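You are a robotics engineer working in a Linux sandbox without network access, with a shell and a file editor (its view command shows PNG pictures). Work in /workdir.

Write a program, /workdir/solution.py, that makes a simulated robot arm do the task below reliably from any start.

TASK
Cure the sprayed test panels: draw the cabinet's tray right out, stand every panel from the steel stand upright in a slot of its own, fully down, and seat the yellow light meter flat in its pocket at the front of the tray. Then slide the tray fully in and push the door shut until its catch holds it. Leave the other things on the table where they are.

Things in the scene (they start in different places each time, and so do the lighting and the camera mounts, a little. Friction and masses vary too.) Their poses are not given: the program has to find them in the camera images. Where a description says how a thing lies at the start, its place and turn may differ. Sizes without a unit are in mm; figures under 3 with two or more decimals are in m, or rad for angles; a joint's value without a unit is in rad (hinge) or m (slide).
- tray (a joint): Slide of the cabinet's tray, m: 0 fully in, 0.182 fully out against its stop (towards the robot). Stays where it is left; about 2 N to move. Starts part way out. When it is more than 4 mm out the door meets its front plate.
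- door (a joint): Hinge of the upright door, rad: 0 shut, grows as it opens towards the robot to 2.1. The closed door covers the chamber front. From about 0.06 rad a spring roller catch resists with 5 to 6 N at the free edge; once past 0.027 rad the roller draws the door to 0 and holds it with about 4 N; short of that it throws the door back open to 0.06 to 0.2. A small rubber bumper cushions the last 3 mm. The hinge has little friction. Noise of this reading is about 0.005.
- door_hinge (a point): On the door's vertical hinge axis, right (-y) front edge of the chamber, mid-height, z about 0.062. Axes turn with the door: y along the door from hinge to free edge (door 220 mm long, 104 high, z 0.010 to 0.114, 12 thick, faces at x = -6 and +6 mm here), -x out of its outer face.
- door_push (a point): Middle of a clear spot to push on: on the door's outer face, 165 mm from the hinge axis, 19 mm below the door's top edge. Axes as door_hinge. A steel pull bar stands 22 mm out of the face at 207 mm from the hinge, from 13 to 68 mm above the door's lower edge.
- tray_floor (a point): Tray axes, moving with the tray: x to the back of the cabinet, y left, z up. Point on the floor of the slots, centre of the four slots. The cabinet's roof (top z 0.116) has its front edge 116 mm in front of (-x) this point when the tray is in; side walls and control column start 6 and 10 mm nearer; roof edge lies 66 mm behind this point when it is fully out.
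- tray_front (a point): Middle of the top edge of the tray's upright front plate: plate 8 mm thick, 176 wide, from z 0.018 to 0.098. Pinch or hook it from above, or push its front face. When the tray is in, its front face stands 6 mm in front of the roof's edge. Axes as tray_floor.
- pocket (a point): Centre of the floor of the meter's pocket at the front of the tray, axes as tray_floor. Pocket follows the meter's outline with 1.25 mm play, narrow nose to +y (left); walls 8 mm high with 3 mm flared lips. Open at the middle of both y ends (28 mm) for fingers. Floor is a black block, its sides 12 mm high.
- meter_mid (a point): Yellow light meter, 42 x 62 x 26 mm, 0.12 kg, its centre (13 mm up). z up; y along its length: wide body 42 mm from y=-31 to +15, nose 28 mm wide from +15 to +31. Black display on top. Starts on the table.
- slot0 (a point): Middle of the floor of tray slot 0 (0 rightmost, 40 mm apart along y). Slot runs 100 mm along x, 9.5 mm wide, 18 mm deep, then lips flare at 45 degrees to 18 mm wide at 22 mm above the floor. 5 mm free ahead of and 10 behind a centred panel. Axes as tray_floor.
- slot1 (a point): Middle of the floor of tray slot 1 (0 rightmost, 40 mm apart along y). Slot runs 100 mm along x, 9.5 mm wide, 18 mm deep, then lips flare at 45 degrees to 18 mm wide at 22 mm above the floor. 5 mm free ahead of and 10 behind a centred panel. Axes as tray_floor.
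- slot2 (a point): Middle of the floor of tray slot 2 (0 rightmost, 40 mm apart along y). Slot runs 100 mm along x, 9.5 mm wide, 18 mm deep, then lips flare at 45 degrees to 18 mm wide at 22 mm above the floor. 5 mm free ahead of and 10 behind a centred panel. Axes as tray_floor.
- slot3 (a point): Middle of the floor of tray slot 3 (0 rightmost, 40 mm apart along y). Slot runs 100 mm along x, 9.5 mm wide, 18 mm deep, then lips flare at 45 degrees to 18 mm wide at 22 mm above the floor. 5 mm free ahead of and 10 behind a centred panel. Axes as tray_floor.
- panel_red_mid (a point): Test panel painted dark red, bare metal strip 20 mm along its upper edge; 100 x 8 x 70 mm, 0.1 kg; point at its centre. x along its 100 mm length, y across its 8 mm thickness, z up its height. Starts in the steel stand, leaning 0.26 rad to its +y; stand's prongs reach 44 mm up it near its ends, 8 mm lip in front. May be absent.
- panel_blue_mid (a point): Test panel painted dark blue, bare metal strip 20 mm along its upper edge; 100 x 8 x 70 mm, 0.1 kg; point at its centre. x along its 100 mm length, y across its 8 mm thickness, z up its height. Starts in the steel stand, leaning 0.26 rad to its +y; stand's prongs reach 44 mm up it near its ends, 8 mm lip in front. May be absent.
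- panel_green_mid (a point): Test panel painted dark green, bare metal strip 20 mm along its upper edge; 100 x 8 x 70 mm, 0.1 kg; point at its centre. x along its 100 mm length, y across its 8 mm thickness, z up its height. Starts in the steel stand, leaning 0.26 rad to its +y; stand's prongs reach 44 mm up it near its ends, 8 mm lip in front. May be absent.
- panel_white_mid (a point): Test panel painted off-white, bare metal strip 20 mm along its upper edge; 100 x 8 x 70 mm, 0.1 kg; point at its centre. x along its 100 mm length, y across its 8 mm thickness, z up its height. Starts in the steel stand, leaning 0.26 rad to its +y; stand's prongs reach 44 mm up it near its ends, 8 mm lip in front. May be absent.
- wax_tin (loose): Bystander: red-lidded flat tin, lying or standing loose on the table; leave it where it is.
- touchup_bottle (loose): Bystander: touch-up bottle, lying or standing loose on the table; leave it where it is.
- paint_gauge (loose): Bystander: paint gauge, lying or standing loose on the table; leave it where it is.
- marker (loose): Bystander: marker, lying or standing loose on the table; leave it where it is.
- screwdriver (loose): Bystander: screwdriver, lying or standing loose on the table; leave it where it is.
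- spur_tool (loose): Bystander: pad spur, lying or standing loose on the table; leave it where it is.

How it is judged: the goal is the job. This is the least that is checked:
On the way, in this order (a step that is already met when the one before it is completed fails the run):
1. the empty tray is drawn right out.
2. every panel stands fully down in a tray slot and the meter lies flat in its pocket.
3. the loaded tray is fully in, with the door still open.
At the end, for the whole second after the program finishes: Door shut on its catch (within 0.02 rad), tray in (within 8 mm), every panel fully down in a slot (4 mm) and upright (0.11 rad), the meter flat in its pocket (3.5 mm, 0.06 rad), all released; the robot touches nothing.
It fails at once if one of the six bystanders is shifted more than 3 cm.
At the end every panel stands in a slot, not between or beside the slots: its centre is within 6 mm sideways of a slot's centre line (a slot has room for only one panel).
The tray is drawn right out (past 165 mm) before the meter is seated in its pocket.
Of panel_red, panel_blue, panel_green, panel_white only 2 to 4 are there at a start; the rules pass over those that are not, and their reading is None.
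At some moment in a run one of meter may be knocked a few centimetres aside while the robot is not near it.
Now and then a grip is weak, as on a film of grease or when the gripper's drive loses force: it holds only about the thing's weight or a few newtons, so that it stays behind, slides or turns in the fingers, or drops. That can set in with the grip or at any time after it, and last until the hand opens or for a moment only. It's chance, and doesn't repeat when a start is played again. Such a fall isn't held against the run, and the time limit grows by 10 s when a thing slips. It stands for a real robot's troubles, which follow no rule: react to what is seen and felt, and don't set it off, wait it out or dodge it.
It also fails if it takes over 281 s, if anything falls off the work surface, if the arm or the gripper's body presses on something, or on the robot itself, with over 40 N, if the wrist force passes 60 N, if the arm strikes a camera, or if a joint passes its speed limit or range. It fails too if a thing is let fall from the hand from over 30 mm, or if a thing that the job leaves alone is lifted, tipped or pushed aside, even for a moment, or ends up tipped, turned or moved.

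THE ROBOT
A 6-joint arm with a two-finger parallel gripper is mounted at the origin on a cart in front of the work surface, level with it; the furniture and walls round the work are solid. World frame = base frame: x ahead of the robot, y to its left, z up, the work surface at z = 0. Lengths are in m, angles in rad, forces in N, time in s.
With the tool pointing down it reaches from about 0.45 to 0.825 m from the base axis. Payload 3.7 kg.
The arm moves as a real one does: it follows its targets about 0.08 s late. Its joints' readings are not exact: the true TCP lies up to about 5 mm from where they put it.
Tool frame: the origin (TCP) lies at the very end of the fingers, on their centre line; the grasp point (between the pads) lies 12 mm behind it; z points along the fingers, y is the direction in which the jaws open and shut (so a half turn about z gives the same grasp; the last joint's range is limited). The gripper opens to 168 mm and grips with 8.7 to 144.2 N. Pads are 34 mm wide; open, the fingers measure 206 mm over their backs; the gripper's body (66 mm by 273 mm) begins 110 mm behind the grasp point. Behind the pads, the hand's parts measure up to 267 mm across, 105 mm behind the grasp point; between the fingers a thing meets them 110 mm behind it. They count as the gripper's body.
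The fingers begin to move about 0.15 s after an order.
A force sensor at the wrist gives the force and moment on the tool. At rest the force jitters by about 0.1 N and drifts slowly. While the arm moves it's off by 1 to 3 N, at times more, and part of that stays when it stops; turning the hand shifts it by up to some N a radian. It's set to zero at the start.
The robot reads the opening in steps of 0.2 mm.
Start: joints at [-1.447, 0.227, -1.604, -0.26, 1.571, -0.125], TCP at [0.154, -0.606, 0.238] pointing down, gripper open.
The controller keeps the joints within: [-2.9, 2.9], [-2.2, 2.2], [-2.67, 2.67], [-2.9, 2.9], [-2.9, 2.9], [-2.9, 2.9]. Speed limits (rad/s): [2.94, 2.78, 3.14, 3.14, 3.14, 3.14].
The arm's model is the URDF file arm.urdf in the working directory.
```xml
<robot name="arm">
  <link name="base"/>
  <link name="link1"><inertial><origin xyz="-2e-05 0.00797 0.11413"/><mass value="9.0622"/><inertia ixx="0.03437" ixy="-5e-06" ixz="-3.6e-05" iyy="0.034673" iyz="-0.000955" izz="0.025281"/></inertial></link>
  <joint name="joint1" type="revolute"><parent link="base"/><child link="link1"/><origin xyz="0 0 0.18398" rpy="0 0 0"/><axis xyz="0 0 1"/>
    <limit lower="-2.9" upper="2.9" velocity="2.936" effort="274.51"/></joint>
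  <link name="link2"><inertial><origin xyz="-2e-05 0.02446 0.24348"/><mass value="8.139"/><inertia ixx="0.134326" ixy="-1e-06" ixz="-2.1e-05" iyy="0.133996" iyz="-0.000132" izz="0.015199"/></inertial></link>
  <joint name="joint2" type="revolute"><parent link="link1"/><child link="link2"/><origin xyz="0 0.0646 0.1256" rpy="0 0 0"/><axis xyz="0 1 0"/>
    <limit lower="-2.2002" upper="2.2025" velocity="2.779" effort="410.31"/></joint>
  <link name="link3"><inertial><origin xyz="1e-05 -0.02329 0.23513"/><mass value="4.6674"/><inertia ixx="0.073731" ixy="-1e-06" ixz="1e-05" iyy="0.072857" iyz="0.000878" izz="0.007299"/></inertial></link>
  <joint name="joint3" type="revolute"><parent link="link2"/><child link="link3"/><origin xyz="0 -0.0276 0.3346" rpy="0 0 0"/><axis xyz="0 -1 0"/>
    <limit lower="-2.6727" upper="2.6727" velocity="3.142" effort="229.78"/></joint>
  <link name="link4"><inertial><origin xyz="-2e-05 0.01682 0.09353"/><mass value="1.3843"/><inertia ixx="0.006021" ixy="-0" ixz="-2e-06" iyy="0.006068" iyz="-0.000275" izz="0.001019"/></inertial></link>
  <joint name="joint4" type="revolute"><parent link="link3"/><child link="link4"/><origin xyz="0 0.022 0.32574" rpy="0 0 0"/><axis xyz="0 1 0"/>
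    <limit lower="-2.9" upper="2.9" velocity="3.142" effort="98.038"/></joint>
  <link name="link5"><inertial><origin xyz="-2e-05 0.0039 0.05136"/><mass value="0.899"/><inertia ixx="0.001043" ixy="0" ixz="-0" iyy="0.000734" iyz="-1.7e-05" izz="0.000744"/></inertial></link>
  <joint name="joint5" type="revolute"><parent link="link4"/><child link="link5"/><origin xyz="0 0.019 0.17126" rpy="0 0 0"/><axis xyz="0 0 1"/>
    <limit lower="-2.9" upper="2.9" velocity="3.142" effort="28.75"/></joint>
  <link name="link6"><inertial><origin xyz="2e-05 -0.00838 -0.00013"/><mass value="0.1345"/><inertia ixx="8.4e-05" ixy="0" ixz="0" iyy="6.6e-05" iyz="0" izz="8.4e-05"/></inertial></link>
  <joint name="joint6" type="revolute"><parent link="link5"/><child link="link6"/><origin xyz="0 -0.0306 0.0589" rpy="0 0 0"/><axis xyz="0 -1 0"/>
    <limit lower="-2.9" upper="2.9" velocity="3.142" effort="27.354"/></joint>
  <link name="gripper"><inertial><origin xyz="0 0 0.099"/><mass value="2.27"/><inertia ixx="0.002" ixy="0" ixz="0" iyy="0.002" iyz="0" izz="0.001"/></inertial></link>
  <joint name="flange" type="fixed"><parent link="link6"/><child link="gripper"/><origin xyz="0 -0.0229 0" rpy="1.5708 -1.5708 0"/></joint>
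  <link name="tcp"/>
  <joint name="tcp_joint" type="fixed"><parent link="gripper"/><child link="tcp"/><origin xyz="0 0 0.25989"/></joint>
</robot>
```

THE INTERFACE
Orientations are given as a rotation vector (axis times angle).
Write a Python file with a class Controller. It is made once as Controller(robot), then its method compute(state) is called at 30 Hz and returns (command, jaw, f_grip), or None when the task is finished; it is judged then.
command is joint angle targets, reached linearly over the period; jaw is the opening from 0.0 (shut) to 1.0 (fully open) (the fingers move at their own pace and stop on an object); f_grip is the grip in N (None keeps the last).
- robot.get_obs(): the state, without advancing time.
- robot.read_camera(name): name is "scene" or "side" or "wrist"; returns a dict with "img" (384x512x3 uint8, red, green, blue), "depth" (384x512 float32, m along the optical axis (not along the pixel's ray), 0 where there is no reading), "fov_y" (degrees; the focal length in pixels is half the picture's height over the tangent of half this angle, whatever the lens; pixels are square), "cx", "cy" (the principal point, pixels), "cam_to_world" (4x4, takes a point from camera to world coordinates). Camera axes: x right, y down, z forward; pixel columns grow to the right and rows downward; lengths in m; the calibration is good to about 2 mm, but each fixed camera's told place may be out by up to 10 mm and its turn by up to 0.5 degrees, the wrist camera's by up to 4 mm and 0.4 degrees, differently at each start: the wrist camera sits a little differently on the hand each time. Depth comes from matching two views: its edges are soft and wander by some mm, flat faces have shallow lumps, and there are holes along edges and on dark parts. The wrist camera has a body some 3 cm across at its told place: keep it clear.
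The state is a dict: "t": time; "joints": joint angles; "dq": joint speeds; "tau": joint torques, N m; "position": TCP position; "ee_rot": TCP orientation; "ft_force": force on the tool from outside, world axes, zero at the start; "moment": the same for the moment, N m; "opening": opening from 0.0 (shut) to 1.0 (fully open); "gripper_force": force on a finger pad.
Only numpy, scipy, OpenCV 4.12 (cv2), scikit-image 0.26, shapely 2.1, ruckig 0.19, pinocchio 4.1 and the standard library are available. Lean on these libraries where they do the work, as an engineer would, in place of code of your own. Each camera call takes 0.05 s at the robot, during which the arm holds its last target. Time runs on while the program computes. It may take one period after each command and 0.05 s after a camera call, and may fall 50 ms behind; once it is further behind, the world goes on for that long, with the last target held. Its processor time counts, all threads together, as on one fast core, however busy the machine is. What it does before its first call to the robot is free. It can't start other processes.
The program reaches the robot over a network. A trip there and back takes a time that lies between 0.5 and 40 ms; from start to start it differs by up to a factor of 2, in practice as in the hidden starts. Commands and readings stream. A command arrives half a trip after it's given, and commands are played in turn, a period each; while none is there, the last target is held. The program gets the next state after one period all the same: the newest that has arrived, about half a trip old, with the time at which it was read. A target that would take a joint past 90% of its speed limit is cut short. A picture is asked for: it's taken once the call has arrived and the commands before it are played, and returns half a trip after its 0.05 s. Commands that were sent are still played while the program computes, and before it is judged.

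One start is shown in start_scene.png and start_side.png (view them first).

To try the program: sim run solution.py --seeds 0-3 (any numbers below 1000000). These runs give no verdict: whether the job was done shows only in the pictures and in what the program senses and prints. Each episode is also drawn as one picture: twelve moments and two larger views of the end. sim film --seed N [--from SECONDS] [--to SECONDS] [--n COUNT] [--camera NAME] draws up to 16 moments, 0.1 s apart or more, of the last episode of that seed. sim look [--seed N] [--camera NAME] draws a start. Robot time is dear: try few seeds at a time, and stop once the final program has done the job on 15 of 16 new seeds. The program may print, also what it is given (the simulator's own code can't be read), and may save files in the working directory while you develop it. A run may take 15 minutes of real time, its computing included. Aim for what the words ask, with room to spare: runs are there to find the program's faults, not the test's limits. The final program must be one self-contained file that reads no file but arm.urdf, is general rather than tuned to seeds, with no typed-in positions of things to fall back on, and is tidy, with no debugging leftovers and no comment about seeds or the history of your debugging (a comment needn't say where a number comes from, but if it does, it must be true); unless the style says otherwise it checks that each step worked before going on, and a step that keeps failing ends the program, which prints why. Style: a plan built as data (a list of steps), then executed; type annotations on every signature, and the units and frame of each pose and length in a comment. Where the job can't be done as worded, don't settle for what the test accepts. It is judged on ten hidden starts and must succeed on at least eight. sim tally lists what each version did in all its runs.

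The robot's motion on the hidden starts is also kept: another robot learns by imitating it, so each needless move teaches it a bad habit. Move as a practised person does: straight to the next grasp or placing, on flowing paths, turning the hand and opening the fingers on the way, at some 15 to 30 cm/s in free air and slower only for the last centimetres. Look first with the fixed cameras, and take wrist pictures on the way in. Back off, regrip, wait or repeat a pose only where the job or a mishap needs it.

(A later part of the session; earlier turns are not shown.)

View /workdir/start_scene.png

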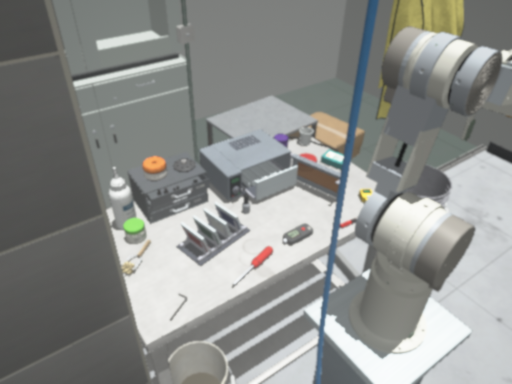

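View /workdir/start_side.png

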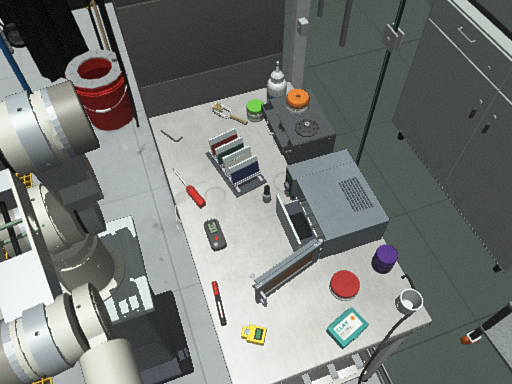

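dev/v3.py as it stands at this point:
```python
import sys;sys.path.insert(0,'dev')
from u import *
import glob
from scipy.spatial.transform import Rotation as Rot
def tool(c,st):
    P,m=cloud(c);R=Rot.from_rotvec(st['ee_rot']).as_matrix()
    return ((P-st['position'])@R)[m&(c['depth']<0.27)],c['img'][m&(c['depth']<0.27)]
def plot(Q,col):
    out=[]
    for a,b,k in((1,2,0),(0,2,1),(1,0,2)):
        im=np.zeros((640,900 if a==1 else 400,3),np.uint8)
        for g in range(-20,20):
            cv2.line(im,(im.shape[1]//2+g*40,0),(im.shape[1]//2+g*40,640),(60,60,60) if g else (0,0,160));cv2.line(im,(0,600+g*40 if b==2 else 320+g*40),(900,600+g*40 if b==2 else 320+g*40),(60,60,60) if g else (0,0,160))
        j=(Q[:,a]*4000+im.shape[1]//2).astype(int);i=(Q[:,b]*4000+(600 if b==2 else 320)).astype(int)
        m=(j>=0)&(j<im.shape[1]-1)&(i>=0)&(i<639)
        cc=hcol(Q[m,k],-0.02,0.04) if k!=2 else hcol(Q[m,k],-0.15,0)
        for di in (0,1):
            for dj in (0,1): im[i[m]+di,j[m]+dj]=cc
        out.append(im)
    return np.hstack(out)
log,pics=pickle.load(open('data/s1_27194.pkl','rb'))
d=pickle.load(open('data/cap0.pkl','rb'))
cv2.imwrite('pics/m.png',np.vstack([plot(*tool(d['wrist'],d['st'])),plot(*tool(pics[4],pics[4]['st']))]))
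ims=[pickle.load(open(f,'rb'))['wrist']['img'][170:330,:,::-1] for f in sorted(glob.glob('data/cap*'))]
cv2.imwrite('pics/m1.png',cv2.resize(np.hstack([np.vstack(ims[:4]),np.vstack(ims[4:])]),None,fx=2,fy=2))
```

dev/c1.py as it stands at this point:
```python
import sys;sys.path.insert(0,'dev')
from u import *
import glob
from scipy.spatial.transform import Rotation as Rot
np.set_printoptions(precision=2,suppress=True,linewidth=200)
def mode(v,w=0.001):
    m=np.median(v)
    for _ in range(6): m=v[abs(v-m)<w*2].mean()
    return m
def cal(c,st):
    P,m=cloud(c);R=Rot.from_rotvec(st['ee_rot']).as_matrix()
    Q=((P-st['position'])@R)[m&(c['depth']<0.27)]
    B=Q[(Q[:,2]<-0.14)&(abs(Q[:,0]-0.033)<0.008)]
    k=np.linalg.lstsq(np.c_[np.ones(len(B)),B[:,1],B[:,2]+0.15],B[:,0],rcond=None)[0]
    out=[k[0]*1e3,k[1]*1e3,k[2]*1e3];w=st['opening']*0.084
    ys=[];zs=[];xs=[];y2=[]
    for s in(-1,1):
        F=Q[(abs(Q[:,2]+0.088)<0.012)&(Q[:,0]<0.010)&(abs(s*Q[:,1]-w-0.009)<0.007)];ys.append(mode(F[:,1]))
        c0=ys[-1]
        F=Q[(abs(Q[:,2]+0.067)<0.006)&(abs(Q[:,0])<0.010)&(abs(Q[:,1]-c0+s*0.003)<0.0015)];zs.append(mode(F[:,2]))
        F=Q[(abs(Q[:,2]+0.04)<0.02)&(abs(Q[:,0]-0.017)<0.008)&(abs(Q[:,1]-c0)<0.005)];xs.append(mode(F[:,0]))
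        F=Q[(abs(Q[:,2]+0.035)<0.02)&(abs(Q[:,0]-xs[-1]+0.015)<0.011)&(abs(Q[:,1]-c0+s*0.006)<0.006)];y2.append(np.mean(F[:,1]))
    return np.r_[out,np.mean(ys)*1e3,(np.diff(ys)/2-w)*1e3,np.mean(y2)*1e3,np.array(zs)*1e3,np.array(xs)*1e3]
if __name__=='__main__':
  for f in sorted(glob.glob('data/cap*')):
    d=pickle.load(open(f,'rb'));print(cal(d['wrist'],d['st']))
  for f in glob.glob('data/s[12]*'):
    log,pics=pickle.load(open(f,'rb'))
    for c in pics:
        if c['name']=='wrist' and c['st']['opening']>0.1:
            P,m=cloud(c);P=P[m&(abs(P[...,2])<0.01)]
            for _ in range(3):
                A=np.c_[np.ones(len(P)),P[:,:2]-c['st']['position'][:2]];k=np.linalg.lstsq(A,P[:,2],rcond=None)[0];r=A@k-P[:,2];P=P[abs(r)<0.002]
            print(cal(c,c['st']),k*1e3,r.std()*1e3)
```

```bash
cd /workdir; cat > solution.py <<'E'
"""Load a curing cabinet: draw its tray, fill it with panels and a light meter, and close it.

Conventions
-----------
Lengths are in m, angles in rad, forces in N and times in s.  A `Frame` is a 4x4 pose, in the
robot's base frame unless a comment names another.  The frames used are:

hand     origin at the TCP, z up the fingers, y along the jaws, x towards the wrist camera.
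cabinet  origin on the table under the centre of the slots when the tray is right out,
         x to the back of the cabinet, y left, z up.
tray     as the cabinet frame, but sliding with the tray.
door     origin on the table under the hinge, y to the free edge, -x out of the outer face.
panel    origin in the middle of its upper edge, x along it, y across it, z up its height.
meter    origin in the middle of its top face, y towards its nose, z up.
"""
from __future__ import annotations

from collections import deque
from dataclasses import dataclass
from functools import partial
from typing import Any, Callable, Generator, Iterator, Sequence

import cv2
import numpy as np
import pinocchio as pin
import shapely
from scipy import ndimage
from scipy.optimize import least_squares
from scipy.spatial.transform import Rotation

Array = np.ndarray
Frame = np.ndarray
Motion = Iterator[None]  # yields once per control period

cv2.setNumThreads(1)

# Robot.  Lengths in m, in the hand frame.
PERIOD = 1 / 30  # s
JAW_SPAN = 0.168
FINGER_THICKNESS = 0.019
FINGER_HALF_WIDTH = 0.017
PAD_SIDE_X = 0.0164  # where the depth picture shows the pads' side
PAD_TOP_Z = 0.065
PAD_THICKNESS = 0.0089
ARM_SIDE_OFFSET = 0.078  # of the TCP from the plane the arm swings in
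WRIST_RANGE = 2.86  # rad, usable turn of the last joint either way
REACH = 0.83  # from the base axis
HAND_TO_TOOL = np.diag([1.0, -1.0, -1.0, 1.0])

# Cabinet.  Lengths in m, in the cabinet frame (tray parts: in the tray frame).
ROOF_Z = 0.116
ROOF_EDGE_X = 0.066
TRAY_TRAVEL = 0.182
PLATE_X = -0.118  # middle of the front plate's thickness
PLATE_Z = 0.098
PLATE_THICKNESS = 0.008
SLOT_Y = (-0.06, -0.02, 0.02, 0.06)
SLOT_FLOOR_Z = 0.022
RIB_Z = 0.041
LIP_Z = 0.044
POCKET_X = -0.083
POCKET_FLOOR_Z = 0.034
POCKET_LIP_Z = 0.046
HINGE_XY = (0.050, -0.103)

# Door.  Lengths in m, in the door frame.
DOOR_Z = 0.114
DOOR_HALF_THICKNESS = 0.006
DOOR_PUSH_Y = 0.165
DOOR_PUSH_Z = 0.088  # height of the TCP

# Things to load.  Lengths in m, each in its own frame.
PANEL_LENGTH, PANEL_THICKNESS, PANEL_HEIGHT = 0.100, 0.008, 0.070
PANEL_GRIP_DEPTH = 0.019  # keeps the pads on the bare strip
STAND_TOP_Z = 0.082  # above the table, of a panel's upper edge in the stand
METER_WIDTH, METER_LENGTH, METER_HEIGHT = 0.042, 0.062, 0.026
METER_GRIP_DEPTH = 0.012  # keeps the fingertips above the pocket's lips

# Speeds in m/s, turning in rad/s, grips in N.
FAST, BRISK, SLOW, CREEP = 0.28, 0.16, 0.04, 0.007
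TURN_RATE = 1.7
LIGHT_GRIP, FIRM_GRIP = 10.0, 30.0


class Mishap(Exception):
    """A step did not have the effect it should have had."""


# ---------------------------------------------------------------------------------- geometry

def at(x: float = 0.0, y: float = 0.0, z: float = 0.0, yaw: float = 0.0) -> Frame:
    """Frame shifted by (x, y, z) m and turned by `yaw` rad about z."""
    cos, sin = np.cos(yaw), np.sin(yaw)
    return np.array([[cos, -sin, 0, x], [sin, cos, 0, y], [0, 0, 1, z], [0, 0, 0, 1.0]])


def turned(rotvec: Sequence[float]) -> Frame:
    """Frame turned about its origin by a rotation vector (rad)."""
    frame = np.eye(4)
    frame[:3, :3] = Rotation.from_rotvec(rotvec).as_matrix()
    return frame


def at_height(frame: Frame, z: float) -> Frame:
    """The same frame moved vertically to the height `z` m."""
    return at(z=z - frame[2, 3]) @ frame


def relative(base: Frame, frame: Frame) -> Frame:
    """`frame` expressed in `base`."""
    return np.linalg.inv(base) @ frame


def local(frame: Frame, points: Array) -> Array:
    """`points` (m) expressed in `frame`."""
    return (points - frame[:3, 3].astype(points.dtype)) @ frame[:3, :3].astype(points.dtype)


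def wrap(angle: float) -> float:
    """The same angle within +-pi rad."""
    return (angle + np.pi) % (2 * np.pi) - np.pi


def yaw_of(frame: Frame) -> float:
    """Heading of a frame's x axis, rad."""
    return float(np.arctan2(frame[1, 0], frame[0, 0]))


def neutral_yaw(frame: Frame) -> float:
    """Heading (rad) the hand has at this place when the last joint is at zero."""
    x, y = frame[:2, 3]
    return float(np.arctan2(y, x) - np.arcsin(ARM_SIDE_OFFSET / np.hypot(x, y)))


def to_vector(hand: Frame) -> Array:
    """Hand pose as (x, y, z m; yaw, tilt about base x, tilt about base y rad)."""
    axis = np.cross([0.0, 0.0, 1.0], hand[:3, 2])
    tilt = axis / np.sinc(np.arccos(np.clip(hand[2, 2], -1, 1)) / np.pi)
    neutral = neutral_yaw(hand)
    yaw = neutral + wrap(yaw_of(turned(-tilt) @ hand) - neutral)
    return np.r_[hand[:3, 3], yaw, tilt[:2]]


def to_frame(vector: Array) -> Frame:
    """Inverse of `to_vector`."""
    return at(*vector[:3]) @ turned([*vector[4:], 0.0]) @ at(yaw=vector[3])


def dominant(values: Array, width: float) -> float:
    """Centre of the cluster of `values` round their median; `width` is its half width."""
    if len(values) < 10:
        raise Mishap("a surface that should be in view is not")
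    centre = np.sort(values)[len(values) // 2]
    for _ in range(5):
        centre = values[np.abs(values - centre) < width].mean()
    return float(centre)


def robust_fit(inputs: Array, heights: Array, tolerance: float) -> Array:
    """Offset (m) and slopes of `heights` over `inputs`, ignoring points `tolerance` m off."""
    design = np.c_[np.ones(len(inputs)), inputs]
    keep = np.ones(len(heights), bool)
    for factor in (4, 2, 1, 1):
        if keep.sum() < 10:
            raise Mishap("a surface that should be in view is not")
        fit = np.linalg.lstsq(design[keep], heights[keep], rcond=None)[0]
        keep = np.abs(design @ fit - heights) < factor * tolerance
    return fit


# ----------------------------------------------------------------------------------- pictures

@dataclass
class View:
    """One picture as a coloured point cloud in the base frame, levelled on the table."""
    points: Array  # (rows, columns, 3), m
    usable: Array  # (rows, columns): has a depth and does not show the hand
    image: Array  # (rows, columns, 3), RGB
    eye: Array  # camera position, m
    floor: float  # height of the table, m
    hand: Frame | None = None  # where the hand was, for a wrist picture

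    def cloud(self, frame: Frame) -> Array:
        """The usable points, m in `frame`."""
        return local(frame, self.points[self.usable])

    def hsv(self) -> Array:
        return cv2.cvtColor(self.image, cv2.COLOR_RGB2HSV)


def unproject(picture: dict[str, Any]) -> Array:
    """The picture's points, m in the camera frame."""
    depth = picture["depth"]
    rows, columns = depth.shape
    focal = rows / 2 / np.tan(np.radians(picture["fov_y"]) / 2)
    across = ((np.arange(columns) - picture["cx"]) / focal).astype(np.float32)
    down = ((np.arange(rows) - picture["cy"]) / focal).astype(np.float32)
    return np.dstack([depth * across, depth * down[:, None], depth])


def levelled(points: Array, usable: Array, camera: Frame, pivot: Array,
             slack: float) -> tuple[Frame, float]:
    """Camera pose turned about `pivot` (m) so that the table is level, and the table's height.

    `points` are in the camera frame; `slack` (m) is how far from z = 0 the table may appear.
    """
    world = local(np.linalg.inv(camera), points[::4, ::4][usable[::4, ::4]])
    table = world[np.abs(world[:, 2]) < slack]
    floor, slope_x, slope_y = robust_fit(table[:, :2] - pivot[:2], table[:, 2], slack / 6)
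    return at(*pivot) @ turned([-slope_y, slope_x, 0]) @ at(*-pivot) @ camera, float(floor)


def fixed_view(picture: dict[str, Any]) -> View:
    """View from a fixed camera, with the table brought to z = 0."""
    points, usable, camera = unproject(picture), picture["depth"] > 0, picture["cam_to_world"]
    aim = camera[:3, 3] - camera[:3, 2] * camera[2, 3] / camera[2, 2]
    camera, floor = levelled(points, usable, camera, aim, 0.025)
    camera = at(z=-floor) @ camera
    return View(local(np.linalg.inv(camera), points), usable, picture["img"], camera[:3, 3], 0.0)


class WristCamera:
    """The wrist camera, with its place on the hand and its depth scale taken from the fingers."""

    def __init__(self, picture: dict[str, Any], hand: Frame, opening: float) -> None:
        """`opening` is the gap between the pads, m; they must hold nothing."""
        told = relative(hand, picture["cam_to_world"])
        x, y, z = local(np.linalg.inv(told), unproject(picture)[picture["depth"] > 0]).T
        half_span = opening / 2 + PAD_THICKNESS
        marks = []  # per finger: pad's side, finger's inner face, pad's top; m in the hand frame
        for side in (-1, 1):
            inner = dominant(y[(abs(z - 0.088) < 0.012) & (x < 0.010)
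                               & (abs(side * y - half_span) < 0.007)], 0.002)
            top = dominant(z[(abs(z - PAD_TOP_Z) < 0.007) & (abs(x) < 0.010)
                             & (abs(y - inner + side * 0.003) < 0.0015)], 0.002)
            edge = dominant(x[(abs(z - 0.04) < 0.02) & (abs(x - PAD_SIDE_X) < 0.008)
                              & (abs(y - inner) < 0.005)], 0.002)
            marks.append((edge, inner, top))
        self.scale = 2 * half_span / (marks[1][1] - marks[0][1])
        seen = told[:3, 3] + self.scale * (np.mean(marks, axis=0) - told[:3, 3])
        self.mount = at(*(np.array([PAD_SIDE_X, 0.0, PAD_TOP_Z]) - seen)) @ told  # hand frame

    def view(self, picture: dict[str, Any], hand: Frame, opening: float) -> View:
        """View with the hand masked out; `opening` is the gap between the pads, m."""
        points, usable = unproject(picture) * np.float32(self.scale), picture["depth"] > 0
        x, y, z = np.moveaxis(local(np.linalg.inv(self.mount), points), -1, 0)
        fingers = ((z > -0.003) & (abs(x) < FINGER_HALF_WIDTH + 0.002)
                   & (abs(abs(y) - opening / 2 - 0.011) < 0.010))
        own = usable & (fingers | ((z > PAD_TOP_Z - 0.005) & (x < 0.04)))
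        usable &= cv2.dilate(own.astype(np.uint8), np.ones((5, 5), np.uint8)) == 0
        camera, floor = levelled(points, usable, hand @ self.mount,
                                 (hand @ at(z=PAD_TOP_Z))[:3, 3], 0.012)
        return View(local(np.linalg.inv(camera), points), usable, picture["img"], camera[:3, 3],
                    floor, hand)


class Outline:
    """The flat top of a known part, to be matched with a view.  Its frame's z = 0 is the top."""

    CELL = 0.0005  # m
    MARGIN = 0.02  # m

    def __init__(self, *boxes: tuple[float, float, float, float], band: float = 0.004) -> None:
        """`boxes` are (min x, min y, max x, max y) m; points within `band` m lie on the top."""
        shape = shapely.union_all([shapely.box(*box) for box in boxes])
        self.band = band
        self.low = np.array(shape.bounds[:2]) - self.MARGIN
        self.high = np.array(shape.bounds[2:]) + self.MARGIN
        grid = np.meshgrid(*(np.arange(low + self.CELL / 2, high, self.CELL)
                             for low, high in zip(self.low, self.high)), indexing="ij")
        inside = shapely.contains_xy(shape, *grid)
        self.field = self.CELL * np.where(inside, ndimage.distance_transform_edt(inside) - 0.5,
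                                          0.5 - ndimage.distance_transform_edt(~inside))

    def inset(self, xy: Array, pose: Sequence[float] = (0.0, 0.0, 0.0)) -> Array:
        """How far (m) points lie inside the outline when it is placed at (x m, y m, yaw rad)."""
        cells = ((xy - pose[:2]) @ at(yaw=pose[2])[:2, :2] - self.low) / self.CELL - 0.5
        return ndimage.map_coordinates(self.field, cells.T, order=1, mode="nearest")

    def evidence(self, view: View, frame: Frame, band: float) -> tuple[Array, Array]:
        """Where (m in `frame`) rays end on the top's plane (+1) or pass through it (-1)."""
        points, eye = view.cloud(frame), local(frame, view.eye)
        points = points[points[:, 2] < band]
        on_top = points[:, 2] > -band
        reach = np.where(on_top, 1.0, eye[2] / (eye[2] - points[:, 2]))
        return eye[:2] + (points[:, :2] - eye[:2]) * reach[:, None], np.where(on_top, 1.0, -1.0)

    def refine(self, view: View, guess: Frame, doubt: float, what: str,
               free: Sequence[int] = (0, 1, 2)) -> Frame:
        """Best frame near `guess`, which may be `doubt` m out; `free` picks from (x, y, yaw)."""
        xy, label = self.evidence(view, guess, self.band)
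        near = np.all((xy > self.low) & (xy < self.high), axis=1)
        xy, label = xy[near], label[near]
        axes = np.eye(3)[list(free)]
        values = np.zeros(len(axes))
        for softness in (doubt, 0.0015):
            edge = np.flatnonzero(abs(self.inset(xy, values @ axes)) < 0.002 + 2 * softness)
            if (label[edge] > 0).sum() < 30:
                raise Mishap(f"cannot see {what}")
            edge = edge[::1 + len(edge) // 2000]
            fit = least_squares(
                lambda v: np.tanh(self.inset(xy[edge], v @ axes) / softness) - label[edge],
                values, x_scale=axes @ [1.0, 1.0, 10.0], ftol=1e-4, max_nfev=15)
            values = fit.x
        if np.mean(abs(fit.fun) < 1) < 0.75:
            raise Mishap(f"what is seen does not have the shape of {what}")
        x, y, yaw = values @ axes
        return guess @ at(x, y, 0.0, yaw)


# Outlines: boxes in m, in the cabinet, tray, door, panel and meter frames.
ROOF = Outline((ROOF_EDGE_X, -0.107, 0.256, 0.163), (ROOF_EDGE_X - 0.010, 0.107, 0.256, 0.163),
               band=0.006)
PLATE = Outline((PLATE_X - PLATE_THICKNESS / 2, -0.088, PLATE_X + PLATE_THICKNESS / 2, 0.088))
RIBS = Outline(*((-0.05, max(y - 0.0145, -0.0725), 0.05, min(y + 0.0145, 0.0725))
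                 for y in (-0.08, -0.04, 0.0, 0.04, 0.08)), band=0.005)
DOOR = Outline((-DOOR_HALF_THICKNESS, 0.008, 0.016, 0.214), band=0.006)
PANEL = Outline((-PANEL_LENGTH / 2, -PANEL_THICKNESS / 2, PANEL_LENGTH / 2, PANEL_THICKNESS / 2))
METER = Outline((-0.021, -0.031, 0.021, 0.015), (-0.014, 0.015, 0.014, 0.031), band=0.005)


# --------------------------------------------------------------------------------- perception

def plan_view(xy: Array, cell: float, weights: Array | None = None) -> Array:
    """Sum of points (m) on a grid of `cell` m, whose corner is at (0, -1) m in the base frame."""
    count = round(1 / cell)
    return np.histogram2d(*xy.T, bins=(count, 2 * count), range=((0, 1), (-1, 1)),
                          weights=weights)[0].astype(np.float32)


def find_cabinet(view: View) -> Frame:
    """Rough cabinet frame, from its roof."""
    cell = 0.005  # m
    xy, label = ROOF.evidence(view, at(z=ROOF_Z), 0.010)
    seen = np.sign(plan_view(xy, cell, label))
    middle = (ROOF.low + ROOF.high) / 2
    offsets = np.mgrid[-40:41, -40:41].reshape(2, -1).T * cell
    best_score, best = 0.0, None
    for yaw in np.arange(-0.6, 0.61, 0.04):
        inset = ROOF.inset(offsets @ at(yaw=yaw)[:2, :2] + middle).reshape(81, 81)
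        template = np.where(inset > -0.018, np.sign(inset), 0).astype(np.float32)
        scores = cv2.filter2D(seen, -1, template, borderType=cv2.BORDER_CONSTANT)
        i, j = np.unravel_index(scores.argmax(), scores.shape)
        if scores[i, j] > best_score:
            best_score = scores[i, j]
            best = at((i + 0.5) * cell, (j + 0.5) * cell - 1, 0.0, yaw) @ at(*-middle)
    if best_score * cell ** 2 < 0.03:
        raise Mishap("cannot find the cabinet")
    return best


def find_tray(view: View, cabinet: Frame) -> Frame:
    """Rough tray frame, from the upper part of its front plate."""
    x, y, z = view.cloud(at_height(cabinet, view.floor)).T
    plate = ((abs(y) < 0.05) & (abs(z - 0.085) < 0.018)
             & (x > PLATE_X - 0.02) & (x < ROOF_EDGE_X - 0.02))
    return cabinet @ at(dominant(x[plate], 0.008) - PLATE_X)


def find_stand(view: View, cabinet: Frame) -> Array:
    """Rough centre (x, y m) of the panels in the stand: the biggest group of bare strips."""
    cell = 0.005  # m
    points, saturation = view.points[view.usable], view.hsv()[view.usable][:, 1]
    tall = plan_view(points[abs(points[:, 2] - 0.2) < 0.095, :2], cell) > 0
    x, y, z = local(cabinet, points).T
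    in_cabinet = (x > PLATE_X - 0.02) & (abs(y) < 0.15)
    strip = ((abs(z - 0.07) < 0.02) & (saturation < 70) & ~in_cabinet
             & (np.hypot(*points[:, :2].T) < REACH))
    seen = plan_view(points[strip, :2], cell) > 0
    seen &= ndimage.distance_transform_edt(~tall) * cell > 0.04
    groups, count = ndimage.label(ndimage.binary_dilation(seen, iterations=1))
    sizes = ndimage.sum_labels(seen, groups, range(count + 1))
    if sizes.max() < 25:
        raise Mishap("cannot find the panels")
    biggest = np.argwhere(groups == sizes.argmax()).mean(axis=0)
    cells = np.argwhere(seen & (sizes[groups] > 0.25 * sizes.max()))
    cells = cells[np.linalg.norm(cells - biggest, axis=1) * cell < 0.18]
    return (np.percentile(cells, [3, 97], axis=0).mean(axis=0) + 0.5) * cell - [0, 1]


def find_meter(view: View) -> Frame:
    """Rough meter frame: the yellow patch, with its display at the tail and its dome ahead."""
    hue, saturation, value = np.moveaxis(view.hsv(), -1, 0)
    height = view.points[..., 2] - view.floor
    yellow = (abs(hue - 26.0) < 7) & (saturation > 130) & (value > 45)
    on_table = view.usable & (abs(height - 0.04) < 0.04)
    patches, count = ndimage.label(yellow, np.ones((3, 3)))
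    sizes = np.bincount(patches[yellow & on_table], minlength=count + 1)
    if sizes.max() < 40:
        raise Mishap("cannot find the meter")
    patch = patches == sizes.argmax()
    hull = cv2.fillConvexPoly(np.zeros(patch.shape, np.uint8),
                              cv2.convexHull(cv2.findNonZero(patch.astype(np.uint8))), 1)
    body = (cv2.erode(hull, None) > 0) & view.usable
    rays = view.points[body] - view.eye
    top = view.floor + METER_HEIGHT
    xy = view.eye[:2] + rays[:, :2] * ((top - view.eye[2]) / rays[:, 2:])
    red, green, blue = view.image[body].astype(float).T
    display = np.clip(green - 0.95 * red, 0, None) * (blue < 0.85 * green)
    dome = np.clip(blue - 0.75 * green, 0, None) * (red > 0.85 * green) * blue ** 2
    if min(display.sum(), dome.sum()) <= 0:
        raise Mishap("the meter does not lie face up")
    tail, nose = np.average(xy, 0, display), np.average(xy, 0, dome)
    heading = np.arctan2(*(nose - tail)[::-1])
    return at(*(0.55 * tail + 0.45 * nose), top, heading - np.pi / 2)


def locate_cabinet(view: View, guess: Frame, doubt: float) -> Frame:
    """Cabinet frame from a wrist view; `guess` may be `doubt` m out."""
    roof = ROOF.refine(view, at_height(guess, view.floor + ROOF_Z), doubt, "the cabinet's roof")
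    return at_height(roof, view.floor)


def locate_plate(view: View, cabinet: Frame) -> Frame:
    """Tray frame from its front plate in a wrist view."""
    guess = at_height(find_tray(view, cabinet), view.floor + PLATE_Z)
    return at_height(PLATE.refine(view, guess, 0.003, "the tray's front", free=(0,)), view.floor)


def locate_slots(view: View, guess: Frame) -> Frame:
    """Tray frame from the ribs between its slots in a wrist view."""
    ribs = RIBS.refine(view, at_height(guess, view.floor + RIB_Z), 0.003, "the slots", (0, 1))
    return at_height(ribs, view.floor)


def door_frame(cabinet: Frame, angle: float) -> Frame:
    """The door's frame when it is open by `angle` rad."""
    return cabinet @ at(*HINGE_XY, 0.0, angle)


def door_angle(view: View, cabinet: Frame) -> float:
    """How far the door is open, rad."""
    top = at_height(door_frame(cabinet, 0.0), view.floor + DOOR_Z)
    xy, label = DOOR.evidence(view, top, 0.008)
    near = np.flatnonzero(abs(np.linalg.norm(xy, axis=1) - 0.125) < 0.075)
    near = near[::1 + len(near) // 4000]
    angles = np.arange(0.0, 2.2, 0.03)
    scores = [label[near][DOOR.inset(xy[near], (0.0, 0.0, angle)) > 0].sum() for angle in angles]
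    guess = top @ at(yaw=angles[np.argmax(scores)])
    return yaw_of(relative(top, DOOR.refine(view, guess, 0.004, "the door", free=(2,))))


def locate_meter(view: View) -> Frame:
    """Meter frame from a wrist view."""
    return METER.refine(view, find_meter(view), 0.005, "the meter")


def panel_fit(view: View, panel: Frame) -> float:
    """Number of points on the upper half of a panel's faces, less the rays that pierce it."""
    points, eye = view.cloud(panel), local(panel, view.eye)
    points = points[(abs(points[:, 0]) < 0.1) & (abs(points[:, 1]) < 0.06)]
    x, y, z = points.T
    on_face = (abs(x) < 0.035) & (abs(abs(y) - 0.004) < 0.0015) & (abs(z + 0.02) < 0.015)
    beyond = points[y * np.sign(eye[1]) < -0.006]
    x, _, z = (eye + (beyond - eye) * (eye[1] / (eye[1] - beyond[:, 1:2]))).T
    return float(on_face.sum() - ((abs(x) < 0.035) & (abs(z + 0.02) < 0.015)).sum())


def find_panels(view: View, centre: Array) -> list[Frame]:
    """Frames of the panels that lean in the stand near `centre` (x, y m)."""
    height = view.points[..., 2] - view.floor
    near = np.linalg.norm(view.points[..., :2] - centre.astype(np.float32), axis=-1) < 0.14
    high = view.usable & near & (abs(height - STAND_TOP_Z) < 0.008)
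    ridges, count = ndimage.label(ndimage.binary_closing(high), np.ones((3, 3)))
    edges = []
    for index in np.flatnonzero(np.bincount(ridges[high], minlength=count + 1)[1:] > 120) + 1:
        points = view.points[(ridges == index) & high].astype(float)
        _, spread, axes = np.linalg.svd(points[:, :2] - points[:, :2].mean(0), full_matrices=False)
        length, width = spread * np.sqrt(12 / len(points))
        if length < 0.04 or width > 0.02:
            continue
        guess = at(*points[:, :2].mean(0), np.percentile(points[:, 2], 70),
                   np.arctan(axes[0, 1] / axes[0, 0]))
        guess = guess @ at(np.sign(local(guess, view.eye)[0]) * (length - PANEL_LENGTH) / 2)
        edges.append(PANEL.refine(view, guess, 0.004, "a panel"))
    lean = max((-0.26, 0.26), key=lambda angle: sum(
        panel_fit(view, edge @ turned([angle, 0, 0])) for edge in edges))
    return [edge @ turned([lean, 0, 0]) for edge in edges]


def held_pose(view: View, outline: Outline, expected: Frame, half_width: float,
              what: str) -> Frame:
    """Hand-frame pose of a held thing, which may have slid or turned between the pads.

    `expected` is its pose as gripped; its top is sought within `half_width` m of the jaws' middle.
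    """
    frame = view.hand @ expected
    x, y, z = view.cloud(frame).T
    top = (abs(y) < half_width) & (abs(x) < outline.high[0] - outline.MARGIN - 0.005) & (
        abs(z) < 0.025)
    offset, slope = robust_fit(x[top], z[top], 0.001)
    frame = frame @ at(z=offset) @ turned([0, -np.arctan(slope), 0])
    return relative(view.hand, outline.refine(view, frame, 0.003, what, free=(0,)))


def panel_seated(view: View, tray: Frame, slot: int) -> bool:
    """Whether a panel's upper edge shows where that of one fully down in this slot must."""
    top = at_height(tray, view.floor + SLOT_FLOOR_Z + PANEL_HEIGHT) @ at(y=SLOT_Y[slot])
    x, y, z = view.cloud(top).T
    edge = (abs(x) < 0.042) & (abs(y) < 0.003) & (abs(z) < 0.025)
    if edge.sum() < 30:
        return False
    offset, slope = robust_fit(x[edge], z[edge], 0.001)
    print("    seated", slot, edge.sum(), round(offset, 4), round(slope, 3))
    return abs(offset) < 0.004 and abs(slope) < 0.08


def meter_seated(view: View, tray: Frame) -> bool:
    """Whether the meter's top shows flat, and as low as it is in the pocket."""
    top = at_height(tray, view.floor + POCKET_FLOOR_Z + METER_HEIGHT) @ at(POCKET_X)
    x, y, z = view.cloud(top).T
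    face = (abs(x) < 0.016) & (abs(y + 0.008) < 0.018) & (abs(z) < 0.02)
    if face.sum() < 100:
        return False
    offset, *slopes = robust_fit(np.c_[x, y][face], z[face], 0.001)
    print("    meter seated", face.sum(), round(offset, 4), np.round(slopes, 3))
    return abs(offset) < 0.003 and np.hypot(*slopes) < 0.06


# ------------------------------------------------------------------------------------- motion

class Arm:
    """Turns hand poses into smooth joint commands.  Its motions yield once per period."""

    SMOOTHING = np.hanning(13)[1:-1] / np.hanning(13).sum()

    def __init__(self) -> None:
        self.model = pin.buildModelFromUrdf("arm.urdf")
        self.data = self.model.createData()
        self.tcp = self.model.getFrameId("tcp")
        self.state: dict[str, Any] = {}
        self.joints = np.zeros(6)  # rad, last commanded
        self.goal = np.zeros(6)  # hand pose before smoothing, see `to_vector`
        self.trail: deque[Array] = deque(maxlen=len(self.SMOOTHING))
        self.jaw = JAW_SPAN  # m, commanded gap
        self.grip = LIGHT_GRIP  # N
        self.load: str | None = None  # what the hand carries

    def sense(self, state: dict[str, Any]) -> None:
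        self.state = state
        if not self.trail:
            self.joints = np.array(state["joints"])
            self.halt()

    @property
    def hand(self) -> Frame:
        """Measured hand pose."""
        return at(*self.state["position"]) @ turned(self.state["ee_rot"]) @ HAND_TO_TOOL

    @property
    def target(self) -> Frame:
        """Hand pose the arm is heading for."""
        return to_frame(self.goal)

    @property
    def opening(self) -> float:
        """Measured gap between the pads, m."""
        return self.state["opening"] * JAW_SPAN

    def command(self) -> tuple[Array, float, float]:
        """This period's joint targets (rad), jaw opening (0 to 1) and grip (N)."""
        self.trail.append(self.goal)
        tool = pin.SE3(to_frame(self.SMOOTHING @ np.array(self.trail)) @ HAND_TO_TOOL)
        joints = self.joints.copy()
        for _ in range(4):
            jacobian = pin.computeFrameJacobian(self.model, self.data, joints, self.tcp)
            error = pin.log6(pin.updateFramePlacement(self.model, self.data, self.tcp).actInv(tool))
            joints += np.linalg.solve(jacobian.T @ jacobian + 1e-5 * np.eye(6),
                                      jacobian.T @ error.vector)
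        self.joints = np.clip(joints, self.model.lowerPositionLimit + 0.02,
                              self.model.upperPositionLimit - 0.02)
        return self.joints, self.jaw / JAW_SPAN, self.grip

    def halt(self) -> None:
        """Stop where the hand is, which also takes the load off a contact."""
        self.goal = to_vector(self.hand)
        self.trail.extend([self.goal] * len(self.SMOOTHING))

    def tick(self, periods: int = 1) -> Motion:
        """Let time pass, watching that the load is still between the pads."""
        for _ in range(periods):
            yield
            if self.load and self.opening < 0.004:
                lost, self.load = self.load, None
                raise Mishap(f"{lost} slipped out of the hand")

    def settle(self) -> Motion:
        """Wait until the hand has arrived."""
        yield from self.tick(len(self.SMOOTHING) + 3)

    def move(self, *legs: tuple[Frame, float], blend: float = 0.04) -> Motion:
        """Pass through (hand pose, speed m/s) legs, rounding corners over up to `blend` m."""
        corners = [self.goal] + [to_vector(pose) for pose, _ in legs]
        path, speeds = [self.goal], []
        for index, (_, speed) in enumerate(legs, 1):
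            corner = corners[index]
            if index == len(legs):
                path.append(corner)
                speeds.append(speed)
                break
            ends = [corner + (other - corner)
                    * min(0.5, blend / (np.linalg.norm((other - corner)[:3]) + 1e-9))
                    for other in (corners[index - 1], corners[index + 1])]
            for share in np.linspace(0, 1, 7):
                path.append((1 - share) ** 2 * ends[0] + 2 * share * (1 - share) * corner
                            + share ** 2 * ends[1])
                speeds.append(speed + share * (legs[index][1] - speed))
        steps = np.diff(path, axis=0)
        times = np.r_[0, np.cumsum(np.maximum(np.linalg.norm(steps[:, :3], axis=1) / speeds,
                                              np.linalg.norm(steps[:, 3:], axis=1) / TURN_RATE))]
        count = max(1, round(times[-1] / PERIOD))
        for time in np.linspace(0, times[-1], count + 1)[1:]:
            self.goal = np.array([np.interp(time, times, axis) for axis in np.transpose(path)])
            yield from self.tick()

    def guarded(self, motion: Motion, direction: Array,
                limit: float) -> Generator[None, None, bool]:
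        """Make a motion, but halt if over `limit` N resists `direction`; tell whether it did."""
        start = self.state["ft_force"]
        for part in (motion, self.settle()):
            for _ in part:
                yield
                if (start - self.state["ft_force"]) @ direction > limit:
                    self.halt()
                    return True
        return False

    def pinch(self, width: float, what: str) -> Motion:
        """Close on a thing `width` m thick."""
        self.jaw, self.grip = 0.0, LIGHT_GRIP
        gaps = deque([np.inf] * 3, maxlen=3)
        for period in range(45):
            gaps.append(self.opening)
            if period > 8 and gaps[0] - gaps[-1] < 0.0003:
                break
            yield from self.tick()
        print("    pinch", period, round(self.opening, 4), round(self.state["gripper_force"], 1), self.state["ft_force"].round(1))
        if abs(self.opening - width) > 0.002 + 0.08 * width:
            raise Mishap(f"the pads did not close squarely on {what}")

    def release(self, gap: float) -> Motion:
        """Let go, opening to `gap` m."""
        self.load, self.jaw = None, gap
        for _ in range(30):
            yield from self.tick()
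            if self.opening > gap - 0.002:
                break


# ---------------------------------------------------------------------------------------- job

@dataclass(frozen=True)
class Step:
    """One entry of the plan.  Its action raises a Mishap unless it has seen itself succeed."""
    name: str
    action: Callable[[], Motion]
    needed: Callable[[], bool] = lambda: True
    tries: int = 3


class Controller:
    """Works through the plan, one control period per call of `compute`."""

    PANEL_GAP = 0.022  # m between the pads round a panel or the front plate
    METER_PLAY = 0.018  # m more than the meter's size between the pads
    CLEAR_Z = 0.135  # m above the table: clears the door, the roof and the loaded tray

    def __init__(self, robot: Any) -> None:
        self.robot = robot
        self.arm = Arm()
        self.wrist: WristCamera | None = None
        self.cabinet = self.tray = np.eye(4)  # frames, once seen
        self.stand = np.zeros(2)  # (x, y) m in the base frame, once seen
        self.waiting: list[Frame] = []  # panels still in the stand
        self.filled: list[int] = []  # slots
        self.door = 0.0  # rad, once seen
        self.plan = [
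            Step("survey the table", self.survey),
            Step("draw the tray out", self.draw_tray),
            Step("look into the stand", self.inspect_stand),
            *(Step(f"load a panel into slot {slot}", partial(self.load_panel, slot),
                   needed=lambda: bool(self.waiting), tries=4) for slot in (3, 2, 1, 0)),
            Step("seat the meter", self.load_meter, tries=4),
            Step("slide the tray in", self.push_tray),
            Step("shut the door", self.shut_door),
        ]
        self.job = self.execute()

    def compute(self, state: dict[str, Any]) -> tuple[Array, float, float] | None:
        self.arm.sense(state)
        try:
            next(self.job)
        except StopIteration:
            return None
        return self.arm.command()

    def execute(self) -> Motion:
        for step in self.plan:
            if not step.needed():
                continue
            for _ in range(step.tries):
                try:
                    yield from step.action()
                    break
                except Mishap as mishap:
                    self.report(f"{step.name}: {mishap}")
            else:
                self.report(f"giving up: could not {step.name} in {step.tries} tries")
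                return
            self.report(f"{step.name}: done")

    def report(self, text: str) -> None:
        print(f"{self.arm.state['t']:5.1f} s  {text}")

    def look(self) -> View:
        """Wrist view; the hand should be at rest."""
        picture = self.robot.read_camera("wrist")
        self.arm.sense(self.robot.get_obs())
        return self.wrist.view(picture, self.arm.hand, self.arm.opening)

    def overview(self) -> View:
        return fixed_view(self.robot.read_camera("side"))

    def cross_to(self, pose: Frame, height: float, speed: float = FAST) -> Motion:
        """Draw back along the fingers, cross at least `height` m up, and come down on `pose`."""
        start = self.arm.target
        legs = [(end @ at(z=(height - end[2, 3]) / end[2, 2]), speed)
                for end in (start, pose) if end[2, 3] < height - 0.005]
        if start[2, 3] >= height - 0.005 or pose[2, 3] < height - 0.005:
            pass
        yield from self.arm.move(*legs, (pose, speed), blend=0.03)

    # Steps ---------------------------------------------------------------------------------

    def survey(self) -> Motion:
        """Find the cabinet and the stand from afar, and calibrate the wrist camera."""
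        self.wrist = WristCamera(self.robot.read_camera("wrist"), self.arm.hand, self.arm.opening)
        view = self.overview()
        self.cabinet = find_cabinet(view)
        self.tray = find_tray(view, self.cabinet)
        self.stand = find_stand(view, self.cabinet)
        yield from self.arm.tick()

    def draw_tray(self) -> Motion:
        """Pinch the front plate from above and pull until the tray meets its stop."""
        arm = self.arm
        grasp = at(PLATE_X, 0.0, PLATE_Z - 0.018, -np.pi / 2)  # tray frame
        arm.jaw = self.PANEL_GAP
        yield from self.cross_to(at_height(self.tray @ grasp, self.CLEAR_Z), self.CLEAR_Z)
        yield from arm.settle()
        view = self.look()
        self.cabinet = locate_cabinet(view, self.cabinet, 0.008)
        self.tray = locate_plate(view, self.cabinet)
        yield from arm.move((self.tray @ grasp @ at(z=0.03), BRISK), (self.tray @ grasp, BRISK))
        yield from arm.settle()
        try:
            yield from arm.pinch(PLATE_THICKNESS, "the tray's front")
            yield from arm.move((self.cabinet @ at(0.003) @ grasp, BRISK))
            yield from arm.tick(8)
            hit = yield from arm.guarded(arm.move((self.cabinet @ at(-0.003) @ grasp, CREEP)),
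                                   -self.cabinet[:3, 0], 7.0)
            print("    stop", hit, relative(self.cabinet @ grasp, arm.hand)[:3, 3].round(4))
        finally:
            yield from arm.release(self.PANEL_GAP)
        self.tray = locate_plate(self.look(), self.cabinet)
        if relative(self.cabinet, self.tray)[0, 3] > 0.005:
            raise Mishap("the tray is not right out")

    def inspect_stand(self) -> Motion:
        """Find every panel, from above the stand on the way to the first."""
        heading = yaw_of(self.cabinet)
        yield from self.cross_to(at(*self.stand, self.CLEAR_Z, heading) @ at(-0.06), self.CLEAR_Z)
        yield from self.arm.settle()
        panels = find_panels(self.look(), self.stand)
        if not panels:
            raise Mishap("no panel shows in the stand")
        self.waiting = sorted(panels, key=lambda p: np.linalg.norm(p[:3, 3] - self.tray[:3, 3]))
        print("    panels", [(p[:3,3].round(4), round(yaw_of(p),3), round(p[2,1],2)) for p in self.waiting])

    def load_panel(self, slot: int) -> Motion:
        """Take the nearest panel by its bare strip and stand it in `slot`."""
        arm = self.arm
        gripped = at(z=PANEL_GRIP_DEPTH)  # the panel, in the hand frame
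        grasp = self.waiting[0] @ np.linalg.inv(gripped)
        arm.jaw = self.PANEL_GAP
        yield from self.cross_to(grasp @ at(z=PANEL_GRIP_DEPTH + 0.015), self.CLEAR_Z - 0.01)
        yield from arm.move((grasp, 0.1))
        yield from arm.settle()
        yield from arm.pinch(PANEL_THICKNESS, "the panel")
        arm.load = "the panel"
        yield from arm.move((grasp @ at(z=0.012), 0.1))
        arm.grip = FIRM_GRIP
        seat = at(0.0, SLOT_Y[slot], SLOT_FLOOR_Z + PANEL_HEIGHT)  # tray frame
        yield from self.cross_to(self.tray @ seat @ at(z=0.05) @ np.linalg.inv(gripped), 0.175)
        yield from arm.settle()
        view = self.look()
        self.cabinet = locate_cabinet(view, self.cabinet, 0.003)
        self.tray = locate_slots(view, self.cabinet @ at(relative(self.cabinet, self.tray)[0, 3]))
        held = held_pose(view, PANEL, gripped, 0.003, "the panel in the hand")
        print("    held", to_vector(at(0.5) @ held).round(4), relative(self.cabinet, self.tray)[:3,3].round(4), self.cabinet[:3,3].round(4), round(yaw_of(self.cabinet),4))
        place = self.tray @ seat @ at(z=0.0005) @ np.linalg.inv(gripped)
        arm.grip = LIGHT_GRIP
        yield from arm.move((at(z=0.026) @ place, 0.1))
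        hit = yield from arm.guarded(arm.move((place, SLOW)), np.array([0, 0, -1.0]), 14.0)
        print("    insert", hit, arm.state["ft_force"].round(1))
        yield from arm.release(self.PANEL_GAP)
        self.waiting.pop(0)
        if not panel_seated(self.look(), self.tray, slot):
            raise Mishap("the panel is not fully down in its slot")
        self.filled.append(slot)

    def load_meter(self) -> Motion:
        """Take the meter by its ends and lay it in the pocket."""
        arm = self.arm
        gripped = at(z=METER_GRIP_DEPTH)  # the meter, in the hand frame
        meter = find_meter(self.overview())
        print("    meter far", meter[:3,3].round(4), round(yaw_of(meter),3))
        yield from arm.move((at_height(arm.target, 0.105), FAST))
        arm.jaw = METER_LENGTH + self.METER_PLAY
        yield from self.cross_to(at_height(meter, 0.075), self.CLEAR_Z)
        yield from arm.settle()
        meter = locate_meter(self.look())
        print("    meter near", meter[:3,3].round(4), round(yaw_of(meter),3))
        grasp = meter @ np.linalg.inv(gripped)
        yield from arm.move((grasp @ at(z=0.025), BRISK), (grasp, 0.1), blend=0.01)
        yield from arm.settle()
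        yield from arm.pinch(METER_LENGTH, "the meter")
        arm.load, arm.grip = "the meter", FIRM_GRIP
        seat = at(POCKET_X, 0.0, POCKET_FLOOR_Z + METER_HEIGHT)  # tray frame
        yield from self.cross_to(self.tray @ seat @ at(z=0.075) @ np.linalg.inv(gripped), 0.155)
        yield from arm.settle()
        view = self.look()
        self.tray = locate_slots(view, self.tray)
        held = held_pose(view, METER, gripped, 0.015, "the meter in the hand")
        print("    held", to_vector(at(0.5) @ held).round(4), relative(self.cabinet, self.tray)[:3,3].round(4))
        self.door = door_angle(view, self.cabinet)
        place = self.tray @ seat @ at(z=0.0005) @ np.linalg.inv(held)
        arm.grip = LIGHT_GRIP
        yield from arm.move((at(z=0.055) @ place, BRISK), (at(z=0.016) @ place, BRISK), blend=0.005)
        hit = yield from arm.guarded(arm.move((place, 0.03)), np.array([0, 0, -1.0]), 14.0)
        print("    insert", hit, arm.state["ft_force"].round(1), "door", self.door)
        yield from arm.release(METER_LENGTH + self.METER_PLAY)
        view = self.look()
        if not meter_seated(view, self.tray):
            raise Mishap("the meter is not flat in its pocket")
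        [panel_seated(view, self.tray, slot) for slot in self.filled]

    def push_tray(self) -> Motion:
        """Push the front plate with the shut fingers until the tray meets its inner stop."""
        arm = self.arm
        push = at(PLATE_X - PLATE_THICKNESS / 2 - FINGER_HALF_WIDTH, 0.0, PLATE_Z - 0.016)
        home = self.cabinet @ at(TRAY_TRAVEL)
        yield from arm.move((at_height(arm.target, 0.085), FAST))
        arm.jaw = 0.0
        yield from self.cross_to(self.tray @ at(-0.009) @ push, 0.125, BRISK)
        yield from arm.move((self.tray @ at(0.004) @ push, SLOW), (home @ at(-0.003) @ push, BRISK), blend=0.003)
        yield from arm.tick(8)
        hit = yield from arm.guarded(arm.move((home @ at(0.003) @ push, CREEP)), home[:3, 0], 7.0)
        print("    stop", hit, relative(home @ push, arm.hand)[:3, 3].round(4))
        self.look()
        if relative(home @ push, arm.hand)[0, 3] < -0.003:
            raise Mishap("the tray stuck before it was in")

    def shut_door(self) -> Motion:
        """Swing the door shut with the back of the fingers, and press it into its catch."""
        arm = self.arm
        push = at(-DOOR_HALF_THICKNESS - FINGER_THICKNESS, DOOR_PUSH_Y, DOOR_PUSH_Z, -np.pi / 2)

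        def pushing(angle: float) -> Frame:
            return door_frame(self.cabinet, angle) @ push

        yield from arm.move((arm.target @ at(-0.012, 0, 0.004), BRISK))
        yield from self.cross_to(pushing(self.door + 0.1), self.CLEAR_Z + 0.005)
        yield from arm.move((pushing(self.door - 0.03), 0.06),
                            *((pushing(angle), BRISK * min(1.0, 0.25 + 1.5 * angle))
                              for angle in np.linspace(self.door - 0.1, 0.09, 16)))
        hit = yield from arm.guarded(arm.move((pushing(0.008), 0.015)), self.cabinet[:3, 0], 18.0)
        print("    door", hit)
        yield from arm.move((pushing(0.0) @ at(0.0, -0.04, 0.045), BRISK))
        yield from arm.settle()
        self.door = door_angle(self.look(), self.cabinet)
        print("    door", self.door)
        if self.door > 0.025:
            raise Mishap("the catch did not take the door")
E
cat > dev/t1.py <<'E'
import sys;sys.path.insert(0,'.');sys.path.insert(0,'dev')
import pickle,glob,time,numpy as np
from solution import *
np.set_printoptions(precision=4,suppress=True,linewidth=200)
def H(st): return at(*st['position'])@turned(st['ee_rot'])@HAND_TO_TOOL
def s(T): return np.r_[T[:3,3],yaw_of(T)]
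if __name__=='__main__':
  for f in sorted(glob.glob('data/cap*')):
    d=pickle.load(open(f,'rb'));t=time.process_time()
    w=WristCamera(d['wrist'],H(d['st']),d['st']['opening']*.168)
    v=fixed_view(d['side']);c=find_cabinet(v);tr=find_tray(v,c);st=find_stand(v,c);t=time.process_time()-t
    print(f,round(w.scale,4),w.mount[:3,3],s(c),(.182-relative(c,tr)[0,3]).round(3),st,s(find_meter(v)),s(find_meter(fixed_view(d['side2'])))[3].round(2),round(door_angle(v,c),2),round(t,2))
  d=pickle.load(open('data/cap0.pkl','rb'));w=WristCamera(d['wrist'],H(d['st']),d['st']['opening']*.168);v=fixed_view(d['side']);c0=find_cabinet(v);st=find_stand(v,c0)
  for f in sorted(glob.glob('data/s[12]*')):
    log,pics=pickle.load(open(f,'rb'))
    for i,p in enumerate(pics):
      if p['name']!='wrist':continue
      t=time.process_time();v=w.view(p,H(p['st']),p['st']['opening']*.168);print(f,i,round(v.floor,4),round(time.process_time()-t,3));c=c0
      for n,fn in dict(cab=lambda:locate_cabinet(v,c0,.008),plate=lambda:locate_plate(v,c),slots=lambda:locate_slots(v,c),door=lambda:door_angle(v,c),meter=lambda:locate_meter(v),pan=lambda:find_panels(v,st)).items():
        try:
            t=time.process_time();r=fn();t=round(time.process_time()-t,3)
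            if n=='cab':c=r
            print('   ',n,t,[np.r_[s(a),a[2,1]] for a in r] if n=='pan' else r if n=='door' else s(r))
        except Mishap as e: pass
E
OMP_NUM_THREADS=1 OPENBLAS_NUM_THREADS=1 python dev/t1.py
```

```text
Traceback (most recent call last):
  File "/workdir/dev/t1.py", line 12, in <module>
    print(f,round(w.scale,4),w.mount[:3,3],s(c),(.182-relative(c,tr)[0,3]).round(3),st,s(find_meter(v)),s(find_meter(fixed_view(d['side2'])))[3].round(2),round(door_angle(v,c),2),round(t,2))
                                                                                                                                                                ~~~~~~~~~~^^^^^
  File "/workdir/solution.py", line 440, in door_angle
    return yaw_of(relative(top, DOOR.refine(view, guess, 0.004, "the door", free=(2,))))
                                ~~~~~~~~~~~^^^^^^^^^^^^^^^^^^^^^^^^^^^^^^^^^^^^^^^^^^^
  File "/workdir/solution.py", line 306, in refine
    raise Mishap(f"what is seen does not have the shape of {what}")
solution.Mishap: what is seen does not have the shape of the door
```

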